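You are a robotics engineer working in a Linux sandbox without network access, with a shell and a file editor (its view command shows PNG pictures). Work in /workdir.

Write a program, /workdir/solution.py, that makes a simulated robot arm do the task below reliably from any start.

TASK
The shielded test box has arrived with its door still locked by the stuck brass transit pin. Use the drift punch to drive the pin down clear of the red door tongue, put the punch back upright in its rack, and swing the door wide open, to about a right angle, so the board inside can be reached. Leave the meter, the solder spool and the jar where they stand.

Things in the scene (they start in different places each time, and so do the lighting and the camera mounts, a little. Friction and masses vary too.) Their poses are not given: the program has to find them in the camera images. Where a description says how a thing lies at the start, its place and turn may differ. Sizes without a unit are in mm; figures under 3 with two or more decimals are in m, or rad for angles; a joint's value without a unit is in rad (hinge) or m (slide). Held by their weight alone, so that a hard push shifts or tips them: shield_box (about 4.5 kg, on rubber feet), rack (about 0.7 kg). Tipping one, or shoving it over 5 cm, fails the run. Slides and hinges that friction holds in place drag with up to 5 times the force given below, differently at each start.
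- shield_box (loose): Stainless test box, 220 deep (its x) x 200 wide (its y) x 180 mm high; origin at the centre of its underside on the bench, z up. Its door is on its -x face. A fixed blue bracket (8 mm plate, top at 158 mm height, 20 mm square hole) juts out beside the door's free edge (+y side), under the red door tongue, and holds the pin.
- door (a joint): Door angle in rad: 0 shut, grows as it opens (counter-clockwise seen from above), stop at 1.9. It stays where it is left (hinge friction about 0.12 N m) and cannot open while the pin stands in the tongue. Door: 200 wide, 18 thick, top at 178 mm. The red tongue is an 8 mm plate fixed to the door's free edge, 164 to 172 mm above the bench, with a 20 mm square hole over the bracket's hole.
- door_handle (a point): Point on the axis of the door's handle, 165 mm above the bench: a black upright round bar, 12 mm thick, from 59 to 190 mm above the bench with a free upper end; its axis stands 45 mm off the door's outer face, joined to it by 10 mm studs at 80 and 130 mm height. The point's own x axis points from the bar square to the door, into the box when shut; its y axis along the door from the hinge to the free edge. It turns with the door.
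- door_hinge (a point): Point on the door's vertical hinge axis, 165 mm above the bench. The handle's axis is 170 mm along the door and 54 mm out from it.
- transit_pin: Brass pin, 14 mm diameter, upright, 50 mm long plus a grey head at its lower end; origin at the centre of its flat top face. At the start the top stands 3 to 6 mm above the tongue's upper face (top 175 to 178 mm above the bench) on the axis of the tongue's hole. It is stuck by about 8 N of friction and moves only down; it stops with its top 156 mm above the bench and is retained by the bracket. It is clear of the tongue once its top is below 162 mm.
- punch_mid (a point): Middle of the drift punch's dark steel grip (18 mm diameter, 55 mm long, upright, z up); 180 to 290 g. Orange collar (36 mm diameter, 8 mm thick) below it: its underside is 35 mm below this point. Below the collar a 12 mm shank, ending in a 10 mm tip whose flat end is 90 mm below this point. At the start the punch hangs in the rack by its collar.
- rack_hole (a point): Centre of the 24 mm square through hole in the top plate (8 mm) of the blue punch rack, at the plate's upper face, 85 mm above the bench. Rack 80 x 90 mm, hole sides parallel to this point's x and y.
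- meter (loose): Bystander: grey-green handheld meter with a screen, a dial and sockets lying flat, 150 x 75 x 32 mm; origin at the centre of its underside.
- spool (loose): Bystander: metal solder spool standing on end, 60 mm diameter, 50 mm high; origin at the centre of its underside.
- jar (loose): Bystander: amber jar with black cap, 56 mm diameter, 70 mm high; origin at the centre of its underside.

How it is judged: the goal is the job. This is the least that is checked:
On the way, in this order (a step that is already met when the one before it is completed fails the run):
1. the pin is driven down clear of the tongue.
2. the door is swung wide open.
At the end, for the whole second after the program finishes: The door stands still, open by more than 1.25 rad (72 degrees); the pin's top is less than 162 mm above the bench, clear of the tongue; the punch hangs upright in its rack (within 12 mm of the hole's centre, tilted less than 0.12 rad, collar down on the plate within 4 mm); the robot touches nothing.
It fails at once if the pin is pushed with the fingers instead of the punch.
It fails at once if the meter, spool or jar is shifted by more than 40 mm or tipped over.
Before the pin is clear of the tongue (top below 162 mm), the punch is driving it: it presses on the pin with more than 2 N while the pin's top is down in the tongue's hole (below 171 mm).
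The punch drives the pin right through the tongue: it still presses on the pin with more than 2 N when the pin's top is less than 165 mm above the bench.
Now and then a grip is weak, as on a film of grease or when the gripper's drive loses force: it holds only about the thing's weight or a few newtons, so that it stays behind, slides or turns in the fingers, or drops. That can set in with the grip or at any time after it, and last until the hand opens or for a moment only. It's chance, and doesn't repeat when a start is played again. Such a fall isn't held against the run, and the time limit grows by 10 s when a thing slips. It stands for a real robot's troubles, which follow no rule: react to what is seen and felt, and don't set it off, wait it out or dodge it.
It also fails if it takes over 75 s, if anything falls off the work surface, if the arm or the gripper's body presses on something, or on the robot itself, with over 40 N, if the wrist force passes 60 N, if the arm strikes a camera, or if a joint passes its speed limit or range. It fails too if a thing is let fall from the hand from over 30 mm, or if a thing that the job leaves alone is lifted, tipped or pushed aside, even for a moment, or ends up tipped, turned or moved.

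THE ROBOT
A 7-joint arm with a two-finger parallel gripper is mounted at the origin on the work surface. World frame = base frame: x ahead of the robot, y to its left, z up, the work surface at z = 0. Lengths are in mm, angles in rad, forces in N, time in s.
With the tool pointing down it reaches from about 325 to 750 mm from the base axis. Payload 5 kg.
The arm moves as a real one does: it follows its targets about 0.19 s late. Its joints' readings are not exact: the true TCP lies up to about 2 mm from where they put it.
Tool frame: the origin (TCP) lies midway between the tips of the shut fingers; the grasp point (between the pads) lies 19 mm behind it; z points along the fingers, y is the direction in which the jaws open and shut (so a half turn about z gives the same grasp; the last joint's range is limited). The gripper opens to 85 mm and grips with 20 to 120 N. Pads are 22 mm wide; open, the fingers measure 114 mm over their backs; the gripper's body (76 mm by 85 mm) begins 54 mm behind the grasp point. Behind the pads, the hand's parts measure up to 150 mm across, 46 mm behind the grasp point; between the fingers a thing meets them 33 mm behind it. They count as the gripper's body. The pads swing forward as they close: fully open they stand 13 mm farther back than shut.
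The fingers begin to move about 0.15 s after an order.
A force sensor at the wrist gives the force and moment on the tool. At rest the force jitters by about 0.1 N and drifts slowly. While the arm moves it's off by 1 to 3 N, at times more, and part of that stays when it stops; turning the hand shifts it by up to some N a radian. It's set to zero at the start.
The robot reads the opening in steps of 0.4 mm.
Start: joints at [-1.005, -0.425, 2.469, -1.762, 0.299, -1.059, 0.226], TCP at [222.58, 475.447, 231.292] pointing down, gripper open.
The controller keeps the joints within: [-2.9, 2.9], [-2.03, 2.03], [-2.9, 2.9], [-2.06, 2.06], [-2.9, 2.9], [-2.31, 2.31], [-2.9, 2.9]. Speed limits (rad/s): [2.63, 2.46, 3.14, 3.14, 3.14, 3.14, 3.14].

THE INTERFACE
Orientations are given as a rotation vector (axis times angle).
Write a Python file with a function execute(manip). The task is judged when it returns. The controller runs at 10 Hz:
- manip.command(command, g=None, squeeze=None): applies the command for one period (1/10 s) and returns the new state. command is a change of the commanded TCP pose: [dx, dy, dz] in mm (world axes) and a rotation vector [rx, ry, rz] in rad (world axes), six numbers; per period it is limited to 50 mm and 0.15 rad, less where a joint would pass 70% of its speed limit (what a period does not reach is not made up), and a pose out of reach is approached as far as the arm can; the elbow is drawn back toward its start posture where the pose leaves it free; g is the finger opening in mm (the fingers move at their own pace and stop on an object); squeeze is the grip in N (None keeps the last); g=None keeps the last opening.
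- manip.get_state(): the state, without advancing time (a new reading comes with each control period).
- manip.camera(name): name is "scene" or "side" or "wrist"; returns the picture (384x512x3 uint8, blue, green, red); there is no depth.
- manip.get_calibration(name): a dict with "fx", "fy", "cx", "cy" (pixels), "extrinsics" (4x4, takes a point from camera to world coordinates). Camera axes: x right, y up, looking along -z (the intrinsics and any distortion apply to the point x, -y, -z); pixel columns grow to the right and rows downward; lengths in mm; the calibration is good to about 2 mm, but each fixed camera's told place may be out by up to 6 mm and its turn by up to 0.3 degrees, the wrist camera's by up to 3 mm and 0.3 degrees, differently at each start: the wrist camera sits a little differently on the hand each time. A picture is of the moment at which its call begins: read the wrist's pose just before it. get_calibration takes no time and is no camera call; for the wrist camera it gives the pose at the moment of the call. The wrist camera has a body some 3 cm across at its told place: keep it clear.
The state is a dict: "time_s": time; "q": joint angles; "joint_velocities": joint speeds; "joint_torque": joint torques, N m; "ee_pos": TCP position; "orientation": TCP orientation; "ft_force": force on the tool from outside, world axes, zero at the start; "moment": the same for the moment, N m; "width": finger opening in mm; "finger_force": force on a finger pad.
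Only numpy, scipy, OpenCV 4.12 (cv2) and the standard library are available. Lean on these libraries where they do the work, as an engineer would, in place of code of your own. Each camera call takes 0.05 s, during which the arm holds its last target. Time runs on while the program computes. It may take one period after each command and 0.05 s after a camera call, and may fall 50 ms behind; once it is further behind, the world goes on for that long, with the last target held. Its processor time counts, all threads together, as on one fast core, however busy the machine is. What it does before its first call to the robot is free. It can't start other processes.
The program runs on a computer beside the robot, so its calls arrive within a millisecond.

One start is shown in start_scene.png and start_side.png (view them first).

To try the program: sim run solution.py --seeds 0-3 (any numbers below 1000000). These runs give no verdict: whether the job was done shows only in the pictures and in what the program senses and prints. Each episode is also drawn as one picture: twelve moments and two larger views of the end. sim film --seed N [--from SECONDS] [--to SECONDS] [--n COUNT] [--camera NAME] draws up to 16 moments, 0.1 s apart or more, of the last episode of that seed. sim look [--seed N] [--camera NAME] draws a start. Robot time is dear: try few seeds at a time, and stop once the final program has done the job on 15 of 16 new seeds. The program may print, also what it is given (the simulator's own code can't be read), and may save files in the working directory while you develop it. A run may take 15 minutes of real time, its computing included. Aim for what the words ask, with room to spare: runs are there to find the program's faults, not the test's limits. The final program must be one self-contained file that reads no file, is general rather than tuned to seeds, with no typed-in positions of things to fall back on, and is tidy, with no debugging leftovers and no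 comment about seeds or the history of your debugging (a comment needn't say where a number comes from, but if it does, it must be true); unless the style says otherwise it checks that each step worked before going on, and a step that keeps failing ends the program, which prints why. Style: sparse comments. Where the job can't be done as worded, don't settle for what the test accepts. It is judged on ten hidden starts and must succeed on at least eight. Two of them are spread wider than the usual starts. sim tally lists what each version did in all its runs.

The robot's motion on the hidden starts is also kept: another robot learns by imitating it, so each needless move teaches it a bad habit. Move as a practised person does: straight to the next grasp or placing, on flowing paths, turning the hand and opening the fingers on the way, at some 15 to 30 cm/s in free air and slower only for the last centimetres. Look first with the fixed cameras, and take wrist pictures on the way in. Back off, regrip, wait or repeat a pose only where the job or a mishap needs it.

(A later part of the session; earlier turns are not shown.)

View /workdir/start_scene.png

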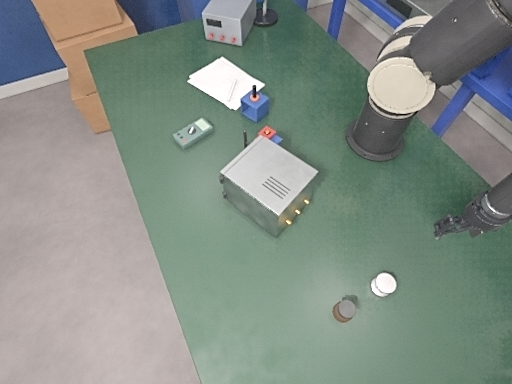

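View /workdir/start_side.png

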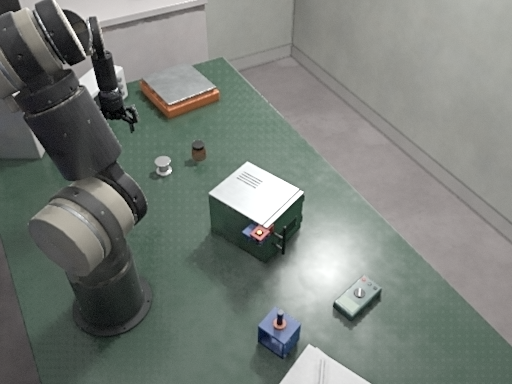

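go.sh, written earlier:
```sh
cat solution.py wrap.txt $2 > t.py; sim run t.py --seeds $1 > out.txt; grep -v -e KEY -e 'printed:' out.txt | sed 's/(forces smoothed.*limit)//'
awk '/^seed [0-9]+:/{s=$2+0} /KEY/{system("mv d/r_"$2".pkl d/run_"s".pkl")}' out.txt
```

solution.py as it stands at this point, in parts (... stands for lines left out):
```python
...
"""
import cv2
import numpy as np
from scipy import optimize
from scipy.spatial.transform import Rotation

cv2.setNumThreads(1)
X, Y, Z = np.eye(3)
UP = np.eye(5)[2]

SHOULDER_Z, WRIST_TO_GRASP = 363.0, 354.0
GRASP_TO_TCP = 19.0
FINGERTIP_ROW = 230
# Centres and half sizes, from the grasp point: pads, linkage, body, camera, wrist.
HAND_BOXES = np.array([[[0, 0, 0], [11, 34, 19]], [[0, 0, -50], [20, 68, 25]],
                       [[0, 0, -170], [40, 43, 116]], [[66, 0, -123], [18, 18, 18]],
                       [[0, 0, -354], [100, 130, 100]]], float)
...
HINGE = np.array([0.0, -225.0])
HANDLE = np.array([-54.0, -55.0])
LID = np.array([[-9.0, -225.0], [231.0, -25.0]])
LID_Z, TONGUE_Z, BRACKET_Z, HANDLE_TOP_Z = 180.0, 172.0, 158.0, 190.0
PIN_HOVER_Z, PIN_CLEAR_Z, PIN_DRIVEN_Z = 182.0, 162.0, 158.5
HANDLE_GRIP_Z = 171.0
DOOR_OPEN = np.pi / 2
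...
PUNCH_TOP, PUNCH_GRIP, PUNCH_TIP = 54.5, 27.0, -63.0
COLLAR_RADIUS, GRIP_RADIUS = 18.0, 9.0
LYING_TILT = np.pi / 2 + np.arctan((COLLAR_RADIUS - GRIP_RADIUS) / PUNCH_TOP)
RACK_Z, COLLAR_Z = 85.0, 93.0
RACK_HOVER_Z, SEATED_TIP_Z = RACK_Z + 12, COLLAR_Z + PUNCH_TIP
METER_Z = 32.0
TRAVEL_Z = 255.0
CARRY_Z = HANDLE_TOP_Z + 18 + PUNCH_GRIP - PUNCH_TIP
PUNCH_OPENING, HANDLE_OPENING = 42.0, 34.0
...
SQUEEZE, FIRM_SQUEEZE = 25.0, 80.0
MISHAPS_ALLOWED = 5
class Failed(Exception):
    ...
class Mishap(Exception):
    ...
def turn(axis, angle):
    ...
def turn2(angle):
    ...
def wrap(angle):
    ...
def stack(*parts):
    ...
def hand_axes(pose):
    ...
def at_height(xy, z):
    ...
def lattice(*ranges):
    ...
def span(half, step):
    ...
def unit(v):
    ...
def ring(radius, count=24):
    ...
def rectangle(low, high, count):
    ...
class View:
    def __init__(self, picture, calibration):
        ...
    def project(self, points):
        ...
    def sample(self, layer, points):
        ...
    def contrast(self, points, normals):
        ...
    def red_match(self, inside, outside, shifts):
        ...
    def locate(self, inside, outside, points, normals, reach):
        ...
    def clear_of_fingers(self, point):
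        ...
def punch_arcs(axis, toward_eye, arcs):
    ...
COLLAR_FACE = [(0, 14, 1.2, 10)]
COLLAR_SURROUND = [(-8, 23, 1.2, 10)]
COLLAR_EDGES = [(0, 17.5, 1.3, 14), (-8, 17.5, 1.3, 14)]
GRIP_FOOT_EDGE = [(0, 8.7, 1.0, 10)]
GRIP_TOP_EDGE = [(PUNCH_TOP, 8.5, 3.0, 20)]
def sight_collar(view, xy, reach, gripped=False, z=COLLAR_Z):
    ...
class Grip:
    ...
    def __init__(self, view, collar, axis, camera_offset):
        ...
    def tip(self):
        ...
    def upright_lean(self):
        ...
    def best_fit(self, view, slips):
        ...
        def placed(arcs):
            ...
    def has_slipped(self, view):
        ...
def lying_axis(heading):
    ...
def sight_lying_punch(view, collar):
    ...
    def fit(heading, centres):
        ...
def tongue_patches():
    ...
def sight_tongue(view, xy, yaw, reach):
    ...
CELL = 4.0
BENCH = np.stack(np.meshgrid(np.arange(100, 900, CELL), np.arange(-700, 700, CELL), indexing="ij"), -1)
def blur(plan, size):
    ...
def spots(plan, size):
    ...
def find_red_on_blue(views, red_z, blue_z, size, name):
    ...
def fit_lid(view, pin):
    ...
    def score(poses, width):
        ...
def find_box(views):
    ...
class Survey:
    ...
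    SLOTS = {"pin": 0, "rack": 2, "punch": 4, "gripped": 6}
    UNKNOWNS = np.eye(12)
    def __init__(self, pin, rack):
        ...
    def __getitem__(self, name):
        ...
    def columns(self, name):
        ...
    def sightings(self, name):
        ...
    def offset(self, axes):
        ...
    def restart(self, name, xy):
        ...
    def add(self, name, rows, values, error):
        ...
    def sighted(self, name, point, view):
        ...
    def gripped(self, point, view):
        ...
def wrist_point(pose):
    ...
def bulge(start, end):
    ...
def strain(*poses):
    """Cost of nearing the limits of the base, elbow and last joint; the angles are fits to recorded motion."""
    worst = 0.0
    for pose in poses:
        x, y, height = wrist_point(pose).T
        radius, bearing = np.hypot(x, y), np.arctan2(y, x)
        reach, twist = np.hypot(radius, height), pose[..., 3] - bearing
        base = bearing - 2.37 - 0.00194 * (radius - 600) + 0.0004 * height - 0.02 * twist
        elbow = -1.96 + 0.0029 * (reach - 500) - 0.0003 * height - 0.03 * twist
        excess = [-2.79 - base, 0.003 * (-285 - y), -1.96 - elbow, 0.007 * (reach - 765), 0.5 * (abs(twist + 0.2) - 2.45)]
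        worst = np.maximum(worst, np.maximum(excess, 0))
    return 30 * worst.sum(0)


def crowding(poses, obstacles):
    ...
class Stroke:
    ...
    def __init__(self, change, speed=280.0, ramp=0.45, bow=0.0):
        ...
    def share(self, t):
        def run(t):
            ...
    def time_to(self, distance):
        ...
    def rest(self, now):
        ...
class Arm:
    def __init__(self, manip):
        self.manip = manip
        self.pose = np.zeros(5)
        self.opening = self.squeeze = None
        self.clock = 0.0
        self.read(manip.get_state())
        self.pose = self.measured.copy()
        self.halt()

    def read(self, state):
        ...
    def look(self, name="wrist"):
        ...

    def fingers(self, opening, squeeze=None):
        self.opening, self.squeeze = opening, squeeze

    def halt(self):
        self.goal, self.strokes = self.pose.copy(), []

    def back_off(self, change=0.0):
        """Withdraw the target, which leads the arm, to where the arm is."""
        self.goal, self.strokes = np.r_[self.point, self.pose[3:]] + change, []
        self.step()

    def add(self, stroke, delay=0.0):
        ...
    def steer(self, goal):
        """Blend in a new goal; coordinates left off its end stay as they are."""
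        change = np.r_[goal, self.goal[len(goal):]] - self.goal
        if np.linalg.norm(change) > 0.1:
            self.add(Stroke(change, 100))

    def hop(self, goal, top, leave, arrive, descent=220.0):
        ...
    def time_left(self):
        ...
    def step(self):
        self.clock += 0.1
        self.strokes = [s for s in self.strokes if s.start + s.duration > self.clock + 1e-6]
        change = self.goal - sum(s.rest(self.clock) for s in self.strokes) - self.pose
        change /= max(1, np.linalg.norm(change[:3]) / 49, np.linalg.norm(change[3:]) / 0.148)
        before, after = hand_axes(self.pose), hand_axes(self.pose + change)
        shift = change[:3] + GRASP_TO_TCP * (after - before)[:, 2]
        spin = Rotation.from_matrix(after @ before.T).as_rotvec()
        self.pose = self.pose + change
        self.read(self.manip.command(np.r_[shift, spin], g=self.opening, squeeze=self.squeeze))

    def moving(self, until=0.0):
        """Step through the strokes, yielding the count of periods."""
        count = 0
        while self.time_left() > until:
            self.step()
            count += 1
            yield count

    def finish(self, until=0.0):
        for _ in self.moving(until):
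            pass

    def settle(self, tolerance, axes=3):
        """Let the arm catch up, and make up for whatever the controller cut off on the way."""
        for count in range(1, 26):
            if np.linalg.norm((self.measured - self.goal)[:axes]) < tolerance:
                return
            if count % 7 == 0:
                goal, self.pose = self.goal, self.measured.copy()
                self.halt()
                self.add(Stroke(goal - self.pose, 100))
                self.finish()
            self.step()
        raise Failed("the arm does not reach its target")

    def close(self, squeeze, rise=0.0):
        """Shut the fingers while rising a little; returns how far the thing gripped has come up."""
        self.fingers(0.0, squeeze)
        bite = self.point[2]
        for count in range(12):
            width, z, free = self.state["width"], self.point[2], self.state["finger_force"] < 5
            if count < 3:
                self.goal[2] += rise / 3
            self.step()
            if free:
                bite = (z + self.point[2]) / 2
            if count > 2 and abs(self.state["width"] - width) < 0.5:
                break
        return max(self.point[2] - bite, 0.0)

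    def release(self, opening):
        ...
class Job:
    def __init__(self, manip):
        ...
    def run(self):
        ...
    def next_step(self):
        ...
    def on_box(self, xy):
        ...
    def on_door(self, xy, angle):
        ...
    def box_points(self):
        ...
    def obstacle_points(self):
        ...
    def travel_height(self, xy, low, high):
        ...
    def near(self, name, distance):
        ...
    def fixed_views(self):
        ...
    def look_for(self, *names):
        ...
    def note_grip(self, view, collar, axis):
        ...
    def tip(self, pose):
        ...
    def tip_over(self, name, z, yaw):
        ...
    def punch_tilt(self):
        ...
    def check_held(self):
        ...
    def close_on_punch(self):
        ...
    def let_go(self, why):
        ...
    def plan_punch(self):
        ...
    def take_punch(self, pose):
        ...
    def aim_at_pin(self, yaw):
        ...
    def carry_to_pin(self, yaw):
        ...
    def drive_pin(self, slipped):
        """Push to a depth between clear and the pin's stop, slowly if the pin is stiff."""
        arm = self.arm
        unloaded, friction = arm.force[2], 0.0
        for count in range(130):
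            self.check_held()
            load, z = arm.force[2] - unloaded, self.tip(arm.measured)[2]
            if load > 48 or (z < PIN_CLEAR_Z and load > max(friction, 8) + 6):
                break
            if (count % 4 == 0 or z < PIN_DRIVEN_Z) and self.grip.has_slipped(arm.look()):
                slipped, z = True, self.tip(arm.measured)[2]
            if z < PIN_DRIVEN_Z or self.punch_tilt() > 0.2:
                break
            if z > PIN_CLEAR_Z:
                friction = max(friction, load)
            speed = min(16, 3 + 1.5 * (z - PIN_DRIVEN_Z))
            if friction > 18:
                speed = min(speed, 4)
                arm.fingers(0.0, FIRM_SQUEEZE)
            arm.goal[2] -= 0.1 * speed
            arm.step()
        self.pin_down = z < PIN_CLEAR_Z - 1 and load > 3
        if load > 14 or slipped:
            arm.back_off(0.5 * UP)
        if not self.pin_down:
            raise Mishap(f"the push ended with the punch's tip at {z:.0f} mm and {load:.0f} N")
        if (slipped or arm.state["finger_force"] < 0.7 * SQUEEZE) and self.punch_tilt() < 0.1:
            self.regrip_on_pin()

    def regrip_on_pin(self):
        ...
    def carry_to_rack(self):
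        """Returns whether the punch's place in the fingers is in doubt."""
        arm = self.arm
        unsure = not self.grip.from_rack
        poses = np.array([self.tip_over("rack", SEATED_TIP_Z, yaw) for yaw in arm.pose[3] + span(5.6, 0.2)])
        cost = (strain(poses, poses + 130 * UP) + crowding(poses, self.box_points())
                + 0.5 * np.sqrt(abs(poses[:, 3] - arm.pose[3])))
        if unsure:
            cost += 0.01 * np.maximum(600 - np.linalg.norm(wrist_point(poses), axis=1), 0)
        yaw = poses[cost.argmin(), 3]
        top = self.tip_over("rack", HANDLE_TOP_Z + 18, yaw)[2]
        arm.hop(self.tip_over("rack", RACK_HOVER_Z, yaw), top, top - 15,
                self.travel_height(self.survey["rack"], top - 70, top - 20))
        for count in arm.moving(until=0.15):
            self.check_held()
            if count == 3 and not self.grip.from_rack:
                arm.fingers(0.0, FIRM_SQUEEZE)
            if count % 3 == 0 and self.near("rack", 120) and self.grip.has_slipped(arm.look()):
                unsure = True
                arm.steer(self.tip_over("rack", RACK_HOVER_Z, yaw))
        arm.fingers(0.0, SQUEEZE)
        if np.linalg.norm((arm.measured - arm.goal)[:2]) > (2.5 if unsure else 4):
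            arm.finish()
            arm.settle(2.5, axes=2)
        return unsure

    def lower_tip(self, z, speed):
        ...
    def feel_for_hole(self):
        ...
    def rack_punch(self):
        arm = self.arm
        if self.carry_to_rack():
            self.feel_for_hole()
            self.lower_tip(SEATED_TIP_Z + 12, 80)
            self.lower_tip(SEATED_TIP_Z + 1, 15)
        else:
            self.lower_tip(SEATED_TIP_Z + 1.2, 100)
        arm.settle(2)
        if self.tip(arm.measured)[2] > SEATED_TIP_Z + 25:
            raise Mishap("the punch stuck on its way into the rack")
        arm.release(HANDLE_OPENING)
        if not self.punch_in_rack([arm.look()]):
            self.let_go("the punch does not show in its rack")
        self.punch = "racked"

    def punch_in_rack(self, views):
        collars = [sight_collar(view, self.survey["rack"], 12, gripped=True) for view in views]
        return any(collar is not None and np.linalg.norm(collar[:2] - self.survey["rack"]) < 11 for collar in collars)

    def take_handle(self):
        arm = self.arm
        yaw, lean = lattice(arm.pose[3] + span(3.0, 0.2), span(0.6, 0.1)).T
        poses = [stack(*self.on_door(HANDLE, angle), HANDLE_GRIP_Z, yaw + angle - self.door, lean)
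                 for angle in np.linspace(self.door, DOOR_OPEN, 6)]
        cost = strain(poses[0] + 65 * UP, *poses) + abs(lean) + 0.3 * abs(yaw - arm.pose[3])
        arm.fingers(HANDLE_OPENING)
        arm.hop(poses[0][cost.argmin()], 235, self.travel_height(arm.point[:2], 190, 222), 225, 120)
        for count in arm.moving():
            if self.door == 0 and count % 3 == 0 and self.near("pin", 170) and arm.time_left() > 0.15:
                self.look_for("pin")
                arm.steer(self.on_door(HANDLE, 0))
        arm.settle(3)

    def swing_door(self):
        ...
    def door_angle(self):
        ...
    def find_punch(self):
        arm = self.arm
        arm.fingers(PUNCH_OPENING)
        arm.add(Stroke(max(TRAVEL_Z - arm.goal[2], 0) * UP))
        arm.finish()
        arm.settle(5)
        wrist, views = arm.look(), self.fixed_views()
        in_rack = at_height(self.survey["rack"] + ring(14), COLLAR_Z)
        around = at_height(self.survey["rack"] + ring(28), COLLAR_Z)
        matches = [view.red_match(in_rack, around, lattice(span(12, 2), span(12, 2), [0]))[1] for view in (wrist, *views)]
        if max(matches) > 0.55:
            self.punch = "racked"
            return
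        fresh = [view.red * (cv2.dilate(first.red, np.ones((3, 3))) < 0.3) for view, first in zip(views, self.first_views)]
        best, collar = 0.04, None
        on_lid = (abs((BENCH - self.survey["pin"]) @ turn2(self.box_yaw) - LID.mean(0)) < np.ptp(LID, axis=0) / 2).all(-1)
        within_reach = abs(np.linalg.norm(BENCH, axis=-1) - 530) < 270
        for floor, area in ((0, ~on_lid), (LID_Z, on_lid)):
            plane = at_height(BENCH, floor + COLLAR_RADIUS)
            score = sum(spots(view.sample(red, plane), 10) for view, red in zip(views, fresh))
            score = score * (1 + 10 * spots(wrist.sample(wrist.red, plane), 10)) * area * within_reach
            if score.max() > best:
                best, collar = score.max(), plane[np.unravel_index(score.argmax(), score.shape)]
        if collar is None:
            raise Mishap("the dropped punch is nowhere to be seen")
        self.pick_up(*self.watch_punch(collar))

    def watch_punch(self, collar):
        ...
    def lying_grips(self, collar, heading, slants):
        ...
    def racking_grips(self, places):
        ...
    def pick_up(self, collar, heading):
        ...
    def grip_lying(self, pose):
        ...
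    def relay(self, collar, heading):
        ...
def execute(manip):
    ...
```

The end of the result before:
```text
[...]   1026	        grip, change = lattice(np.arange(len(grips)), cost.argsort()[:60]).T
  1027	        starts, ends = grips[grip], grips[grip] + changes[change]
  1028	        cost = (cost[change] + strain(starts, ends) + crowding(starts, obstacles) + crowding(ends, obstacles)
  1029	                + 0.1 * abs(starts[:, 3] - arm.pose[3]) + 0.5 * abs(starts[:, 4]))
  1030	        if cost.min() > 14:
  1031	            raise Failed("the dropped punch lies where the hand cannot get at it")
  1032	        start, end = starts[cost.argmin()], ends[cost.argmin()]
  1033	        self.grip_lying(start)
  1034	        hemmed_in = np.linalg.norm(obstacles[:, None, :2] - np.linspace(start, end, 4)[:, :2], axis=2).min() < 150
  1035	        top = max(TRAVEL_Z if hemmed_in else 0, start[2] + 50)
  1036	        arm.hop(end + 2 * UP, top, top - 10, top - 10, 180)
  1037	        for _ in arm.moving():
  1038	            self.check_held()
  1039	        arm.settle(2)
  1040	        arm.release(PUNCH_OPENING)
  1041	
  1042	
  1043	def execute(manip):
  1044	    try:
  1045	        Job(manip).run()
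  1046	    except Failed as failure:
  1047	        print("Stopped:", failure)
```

```bash
cd /workdir && cp solution.py v3.py; cat wrap.txt; cat go.sh; cat sm.py; cat ed.py; ls d; sim tally | tail -30
```

```text

import pickle as _pk, sys as _sys, hashlib as _h, traceback as _tb
_exec=execute
class _M:
    def __init__(s,m): s.m=m;s.log=[];s.ims=[];s.job=None
    def where(s):
        f=_sys._getframe(2);n=[]
        while f:
            o=f.f_locals.get('self')
            if isinstance(o,Job): s.job=o;n.append(f.f_code.co_name)
            f=f.f_back
        return '/'.join(x for x in n[::-1] if x not in('run','next_step'))
    def get_state(s): return s.m.get_state()
    def get_calibration(s,n): s.cal=s.m.get_calibration(n);return s.cal
    def camera(s,n):
        st=s.m.get_state();im=s.m.camera(n);s.ims.append((s.where(),im,s.cal,st,n));return im
    def command(s,c,g=None,squeeze=None):
        w=s.where()
        if '_fault' in globals(): g,squeeze=_fault(s,w,g,squeeze)
        st=s.m.command(c,g=g,squeeze=squeeze);s.log.append((w,s.job.arm.pose.copy(),st,g));return st
def execute(m):
    M=_M(m)
    try:_exec(M)
    except Exception: _tb.print_exc(file=_sys.stdout)
    finally:
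        j=M.job
        key=_h.md5(M.ims[0][2]['extrinsics'].round(1).tobytes()).hexdigest()[:6]
        info={k:v for k,v in vars(j).items() if isinstance(v,(float,np.ndarray))}
        if hasattr(j,'survey'):info.update(sol=j.survey.solution,eq=j.survey.equations,seen={k:len(v)-1 for k,v in j.survey.equations.items()})
        _pk.dump((M.log,M.ims,info),open(f'd/r_{key}.pkl','wb'));print('KEY',key)
    for n in('scene','side'):M.get_calibration(n);M.camera(n)
    _pk.dump((M.log,M.ims,info),open(f'd/r_{key}.pkl','wb'))


_hs=Grip.has_slipped
def _hs2(s,view):
    r=_hs(s,view)
    if r: print('SLIP',s.slip.round(3),'at',view.hand.round())
    return r
Grip.has_slipped=_hs2
cat solution.py wrap.txt $2 > t.py; sim run t.py --seeds $1 > out.txt; grep -v -e KEY -e 'printed:' out.txt | sed 's/(forces smoothed.*limit)//'
awk '/^seed [0-9]+:/{s=$2+0} /KEY/{system("mv d/r_"$2".pkl d/run_"s".pkl")}' out.txt
from lib import *
import sys,itertools
for n in sys.argv[1:]:
    log,ims,info=pickle.load(open(f'd/run_{n}.pkl','rb'))
    print('==',n,info.get('sol')[-4:],info.get('seen'),'door',round(info['door'],2),'resid',{k:round(max(np.linalg.norm(r@info['sol']-v)/abs(r[...,:8]).max() for r,v in e[1:]),1) for k,e in info['eq'].items() if len(e)>1})
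    for w,g in itertools.groupby(log,lambda l:l[0].split('/')[0]):
        g=list(g);F=np.array([l[2]['ft_force'] for l in g])
        ff=[(round(l[2]['time_s'],1),round(l[2]['finger_force']),round(l[2]['width'],1)) for l in g]
        ch=[b for a,b in zip(ff,ff[1:]) if abs(a[1]-b[1])>6]
        print(f"  {w} {ff[0][0]}-{ff[-1][0]}",g[-1][1][3:],'Fmax',abs(F).max(0).round(),ch)
s=open('solution.py').read()
def between(a,b,new):
    global s
    i=s.index(a);j=s.index(b,i) if b else len(s);s=s[:i]+new+s[j:]
def rep(a,b):
    global s
    assert a in s,a
    s=s.replace(a,b)
def save(): open('solution.py','w').write(s)
p1.pkl
run_1.pkl
run_10.pkl
run_11.pkl
run_12.pkl
run_13.pkl
run_14.pkl
run_2.pkl
run_20.pkl
run_21.pkl
run_22.pkl
run_23.pkl
run_24.pkl
run_25.pkl
run_26.pkl
run_27.pkl
run_28.pkl
run_3.pkl
run_4.pkl
run_5.pkl
run_6.pkl
run_7.pkl
run_8.pkl
run_9.pkl
start_0.pkl
start_1.pkl
start_10.pkl
start_11.pkl
start_12.pkl
start_13.pkl
start_14.pkl
start_15.pkl
start_2.pkl
start_3.pkl
start_4.pkl
start_5.pkl
start_6.pkl
start_7.pkl
start_8.pkl
start_9.pkl
version 1, probe0.py: 16 runs, on seeds 0-15; peak wrist force 0 N, highest fall 0 mm, largest shift of a thing to be left alone 0 mm
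version 2, probe1.py: 1 runs, on seeds 0; peak wrist force 19 N, highest fall 0 mm, largest shift of a thing to be left alone 0 mm
version 3, t.py: 1 runs, on seeds 7; peak wrist force 16 N, highest fall 0 mm, largest shift of a thing to be left alone 0 mm
version 4, t.py: 8 runs, on seeds 1-6,9,14; peak wrist force 61 N, highest fall 0 mm, largest shift of a thing to be left alone 0 mm
version 5, t.py: 4 runs, on seeds 1,5,8,10; peak wrist force 49 N, highest fall 0 mm, largest shift of a thing to be left alone 0 mm
version 6, t.py: 1 runs, on seeds 5; peak wrist force 49 N, highest fall 0 mm, largest shift of a thing to be left alone 0 mm
version 7, t.py: 3 runs, on seeds 11-13; peak wrist force 28 N, highest fall 2 mm, largest shift of a thing to be left alone 0 mm
version 8, t.py: 4 runs, on seeds 20-23; peak wrist force 17 N, highest fall 170 mm, largest shift of a thing to be left alone 0 mm
version 9, t.py: 5 runs, on seeds 21,23-26; peak wrist force 6 N, highest fall 178 mm, largest shift of a thing to be left alone 0 mm
version 10, t.py: 5 runs, on seeds 21,23-26; peak wrist force 71 N, highest fall 181 mm, largest shift of a thing to be left alone 2 mm
version 11, t.py: 5 runs, on seeds 21,23-26; peak wrist force 62 N, highest fall 177 mm, largest shift of a thing to be left alone 0 mm
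version 12, t.py: 5 runs, on seeds 23-24,26-28; peak wrist force 67 N, highest fall 173 mm, largest shift of a thing to be left alone 1 mm
The program as it stands hasn't run.
```

```bash
cd /workdir && cat > oe.py <<'E'
import pickle,sys,itertools,numpy as np
from solution import *
np.set_printoptions(precision=3,suppress=True)
for n in sys.argv[1:]:
    log,ims,info=pickle.load(open(f'd/run_{n}.pkl','rb'))
    print('==',n)
    for w,g in itertools.groupby(log,lambda l:l[0]):
        g=list(g);l=g[-1]
        A=Rotation.from_rotvec(l[2]['orientation']).as_matrix()
        e=Rotation.from_matrix(A.T@hand_axes(l[1])).as_rotvec()
        print(' ',w,round(l[2]['time_s'],1),e)
E
python oe.py 5 8 12 26
```

```text
== 5
  take_punch 4.4 [ 0.001  0.001 -0.002]
  take_punch/_c 17.1 [-0.    -0.001  0.   ]
== 8
  take_punch 4.5 [-0.001  0.002 -0.001]
  take_punch/close_on_punch 5.0 [ 0.001 -0.003  0.   ]
  carry_to_pin 8.2 [-0.001 -0.    -0.001]
  drive_pin 10.3 [ 0.    -0.001  0.   ]
  rack_punch 14.4 [ 0.    -0.003 -0.   ]
  take_handle 17.8 [-0.001  0.001 -0.   ]
  swing_door 21.9 [ 0.005  0.    -0.001]
== 12
  take_punch 4.2 [-0.    -0.    -0.001]
  take_punch/close_on_punch 4.7 [ 0.    -0.001  0.   ]
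  carry_to_pin 7.6 [-0.     0.001 -0.003]
  drive_pin 9.1 [ 0.     0.001 -0.   ]
  rack_punch 15.2 [0.001 0.002 0.001]
  take_punch 17.2 [-0.001  0.005  0.   ]
  take_punch/close_on_punch 17.7 [0.001 0.    0.   ]
  carry_to_pin 20.6 [ 0.     0.002 -0.002]
  drive_pin 22.8 [0.001 0.    0.   ]
  rack_punch 27.1 [0.002 0.    0.001]
== 26
  take_punch 4.7 [-0.    -0.001 -0.001]
  take_punch/close_on_punch 5.2 [ 0.    -0.001  0.   ]
  carry_to_pin 6.9 [ 0.003 -0.005  0.001]
  find_punch 7.1 [ 0.006 -0.004  0.011]
  find_punch/watch_punch 8.6 [ 0.002 -0.003  0.005]
  find_punch/pick_up/relay/grip_lying 15.6 [ 0.    -0.001 -0.   ]
  find_punch/pick_up/relay/grip_lying/close_on_punch 16.1 [-0.001 -0.    -0.001]
  find_punch/pick_up/relay 19.1 [ 0.001  0.002 -0.   ]
  find_punch 20.5 [ 0.002  0.005 -0.001]
  find_punch/watch_punch 21.6 [-0.002 -0.003 -0.001]
  find_punch/pick_up/grip_lying 28.4 [-0. -0. -0.]
  find_punch/pick_up/grip_lying/close_on_punch 28.9 [-0.    -0.003 -0.001]
  rack_punch/carry_to_rack 34.0 [ 0.001 -0.001 -0.002]
  rack_punch/feel_for_hole 34.1 [ 0.004 -0.002 -0.001]
  rack_punch/feel_for_hole/lower_tip 35.7 [ 0.    -0.001  0.   ]
  rack_punch/lower_tip 37.8 [ 0.    -0.001  0.   ]
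  rack_punch 38.1 [-0.001 -0.    -0.   ]
  take_punch 43.9 [ 0.025 -0.023 -0.048]
  take_punch/close_on_punch 44.4 [ 0.027 -0.025 -0.048]
  carry_to_pin 48.5 [ 0.034 -0.006 -0.021]
  drive_pin 50.6 [ 0.039  0.001 -0.011]
  rack_punch/carry_to_rack 53.2 [ 0.038  0.    -0.02 ]
  rack_punch/lower_tip 53.9 [ 0.039  0.002 -0.013]
  rack_punch 54.2 [ 0.043 -0.004 -0.015]
  rack_punch/carry_to_rack 55.6 [ 0.04  -0.    -0.011]
  rack_punch/feel_for_hole 55.7 [ 0.032  0.005 -0.01 ]
  rack_punch/feel_for_hole/lower_tip 57.2 [ 0.039  0.002 -0.012]
  rack_punch/feel_for_hole 57.8 [ 0.04  -0.001 -0.012]
  rack_punch/feel_for_hole/lower_tip 59.3 [ 0.038  0.002 -0.012]
  rack_punch/feel_for_hole 60.0 [ 0.039 -0.    -0.014]
  rack_punch/feel_for_hole/lower_tip 61.5 [ 0.038  0.002 -0.011]
  rack_punch/feel_for_hole 62.3 [ 0.041 -0.002 -0.009]
  rack_punch/feel_for_hole/lower_tip 63.8 [ 0.038  0.002 -0.012]
  rack_punch/feel_for_hole 64.6 [ 0.039  0.    -0.015]
  rack_punch/feel_for_hole/lower_tip 66.2 [ 0.038  0.002 -0.011]
```

```bash
cd /workdir && cat > e.py <<'E'
from ed import *
rep("X, Y, Z = np.eye(3)","Y, Z = np.eye(3)[1:]")
rep("""        self.pose = self.measured.copy()
        self.halt()

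    def read""","""        self.resync()

    def read""")
rep("""    def back_off(""","""    def resync(self):
        self.pose, self.pose_axes = self.measured.copy(), self.axes
        self.halt()

    def back_off(""")
rep("before, after = hand_axes(self.pose), hand_axes","before, after = self.pose_axes, hand_axes")
rep("        self.pose = self.pose + change\n","        self.pose, self.pose_axes = self.pose + change, after\n")
between("    def settle(","    def close(",'''    def arrived(self, tolerance, axes=3):
        twist = Rotation.from_matrix(self.axes.T @ hand_axes(self.goal)).magnitude()
        return np.linalg.norm((self.point - self.goal[:3])[:axes]) < tolerance and twist < 0.012

    def settle(self, tolerance, axes=3):
        """Let the arm catch up, and make up for whatever the controller cut off on the way."""
        for count in range(1, 26):
            if self.arrived(tolerance, axes):
                return
            if count % 7 == 0:
                goal = self.goal
                self.resync()
                self.add(Stroke(goal - self.pose, 100))
            self.finish()
            self.step()
        raise Failed("the arm does not reach its target")

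''')
rep("""    def finish(self, until=0.0):
        for _ in self.moving(until):""","""    def finish(self):
        for _ in self.moving():""")
rep("""        if np.linalg.norm((arm.measured - arm.goal)[:2]) > (2.5 if unsure else 4):
            arm.finish()
""","""        if not arm.arrived(2.5 if unsure else 4, axes=2):
""")
rep("if np.linalg.norm(change) > 0.1:","if np.linalg.norm(change * [1, 1, 1, 50, 50]) > 0.1:")
rep("range(130)","range(160)")
rep("load > 48","load > 46")
rep("speed = min(speed, 4)","speed = min(speed, np.interp(friction, [18, 40], [4, 1.6]))")
between("        if not self.punch_in_rack(","    def take_handle",'''        collar = sight_collar(arm.look(), self.survey["rack"], 12, gripped=True)
        if collar is None or np.linalg.norm(collar[:2] - self.survey["rack"]) > 11:
            self.let_go("the punch does not show in its rack")
        self.punch = "racked"

''')
rep("""        excess = [-2.79 - base, 0.003 * (-285 - y), -1.96 - elbow, 0.007 * (reach - 765), 0.5 * (abs(twist + 0.2) - 2.45)]
""","""        excess = [-2.79 - base, 0.003 * (-285 - y), -1.96 - elbow, 0.007 * (reach - 765),
                  0.5 * (abs(twist + 0.2) - 2.45)]
""")
rep("""        matches = [view.red_match(in_rack, around, lattice(span(12, 2), span(12, 2), [0]))[1] for view in (wrist, *views)]
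        if max(matches) > 0.55:
""","""        shifts = lattice(span(12, 2), span(12, 2), [0])
        if max(view.red_match(in_rack, around, shifts)[1] for view in (wrist, *views)) > 0.55:
""")
rep("< 0.3) for view, first in zip(views, self.first_views)]","< 0.3)\n                 for view, first in zip(views, self.first_views)]")
rep("""        on_lid = (abs((BENCH - self.survey["pin"]) @ turn2(self.box_yaw) - LID.mean(0)) < np.ptp(LID, axis=0) / 2).all(-1)
""","""        from_pin = (BENCH - self.survey["pin"]) @ turn2(self.box_yaw)
        on_lid = ((LID[0] < from_pin) & (from_pin < LID[1])).all(-1)
""")
save()
E
python e.py; awk 'length>120' solution.py; OMP_NUM_THREADS=1 python mock.py nom 30 | tail -8;  OMP_NUM_THREADS=1 python mock.py wide 30 | tail -8
```

```text
22 pin [513.  43.] 102 rack [ 420. -292.] [0.8 0.2] 0.8 cpu0.02 racked [0.8 0.2] door [0.6 0.4] relays 0 t19 loss0 sp1.4 ride0 ok
23 pin [392. 174.] 99 rack [ 512. -396.] [1.6  0.44] 1.6 cpu0.02 racked [1.6  0.44] door [0.6 0.1] relays 0 t21 loss0 sp1.1 ride0 ok
24 pin [500.  64.] 112 rack [ 356. -344.] [0.6  0.36] 0.6 cpu0.02 racked [0.6  0.36] door [0.8 0.4] relays 0 t20 loss0 sp1.1 ride0 ok
25 pin [452. -73.] 112 rack [ 468. -184.] [1.  0.2] 1.0 cpu0.02 racked [1.  0.2] door [0.4 0.2] relays 0 t17 loss0 sp1.2 ride0 ok
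26 pin [465.   7.] 97 rack [ 368. -352.] [0.8  0.28] 0.8 cpu0.02 racked [0.8  0.28] door [0.4 0.2] relays 0 t19 loss0 sp1.2 ride0 ok
27 pin [469. 159.] 95 rack [ 404. -228.] [0.4 0.2] 0.4 cpu0.03 racked [0.4 0.2] door [0.6 0.1] relays 0 t19 loss0 sp1.2 ride6 ok
28 pin [402. 163.] 98 rack [ 468. -208.] [1.  0.2] 1.0 cpu0.03 racked [1.  0.2] door [0.6 0.1] relays 0 t18 loss0 sp1.4 ride0 ok
29 pin [483. -16.] 100 rack [ 484. -228.] [1.2 0.2] 1.2 cpu0.03 racked [1.2 0.2] door [0.6 0.3] relays 0 t17 loss0 sp1.6 ride0 ok
22 pin [433.  -2.] 103 rack [ 318. -270.] [-0.    0.36] -0.0 cpu0.02 racked [-0.    0.36] door [-0.   0.1] relays 0 t18 loss0 sp1.3 ride5 ok
23 pin [499. 126.] 111 rack [ 331. -410.] [0.8 0.6] 0.8 cpu0.03 racked [0.8 0.6] door [0.8 0.4] relays 0 t22 loss0 sp1.3 ride0 ok
24 pin [426.  58.] 108 rack [ 474. -308.] [1.  0.2] 1.0 cpu0.02 racked [1.  0.2] door [0.4 0. ] relays 0 t19 loss0 sp1.4 ride3 ok
25 pin [392. -60.] 85 rack [ 359. -344.] [0.6  0.36] 0.6 cpu0.02 racked [0.6  0.36] door [0.2 0.2] relays 0 t18 loss0 sp1.3 ride0 ok
26 pin [458.   8.] 118 rack [ 312. -255.] [-0.2   0.36] -0.2 cpu0.02 racked [-0.2   0.36] door [-0.8 -0.2] relays 0 t18 loss0 sp1.4 ride8 ok
27 pin [500.  31.] 122 rack [ 329. -356.] [0.6  0.36] 0.6 cpu0.02 racked [0.6  0.36] door [0.8 0.4] relays 0 t20 loss0 sp1.2 ride0 ok
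28 pin [530. 197.] 87 rack [ 535. -432.] [1.6 0.6] 1.6 cpu0.02 racked [1.6 0.6] door [0.8 0.3] relays 0 t22 loss0 sp1.1 ride0 ok
29 pin [370.  87.] 90 rack [ 456. -371.] [1.2  0.36] 0.8 cpu0.02 racked [1.2  0.36] door [0.6 0.3] relays 0 t20 loss0 sp1.3 ride0 ok
```

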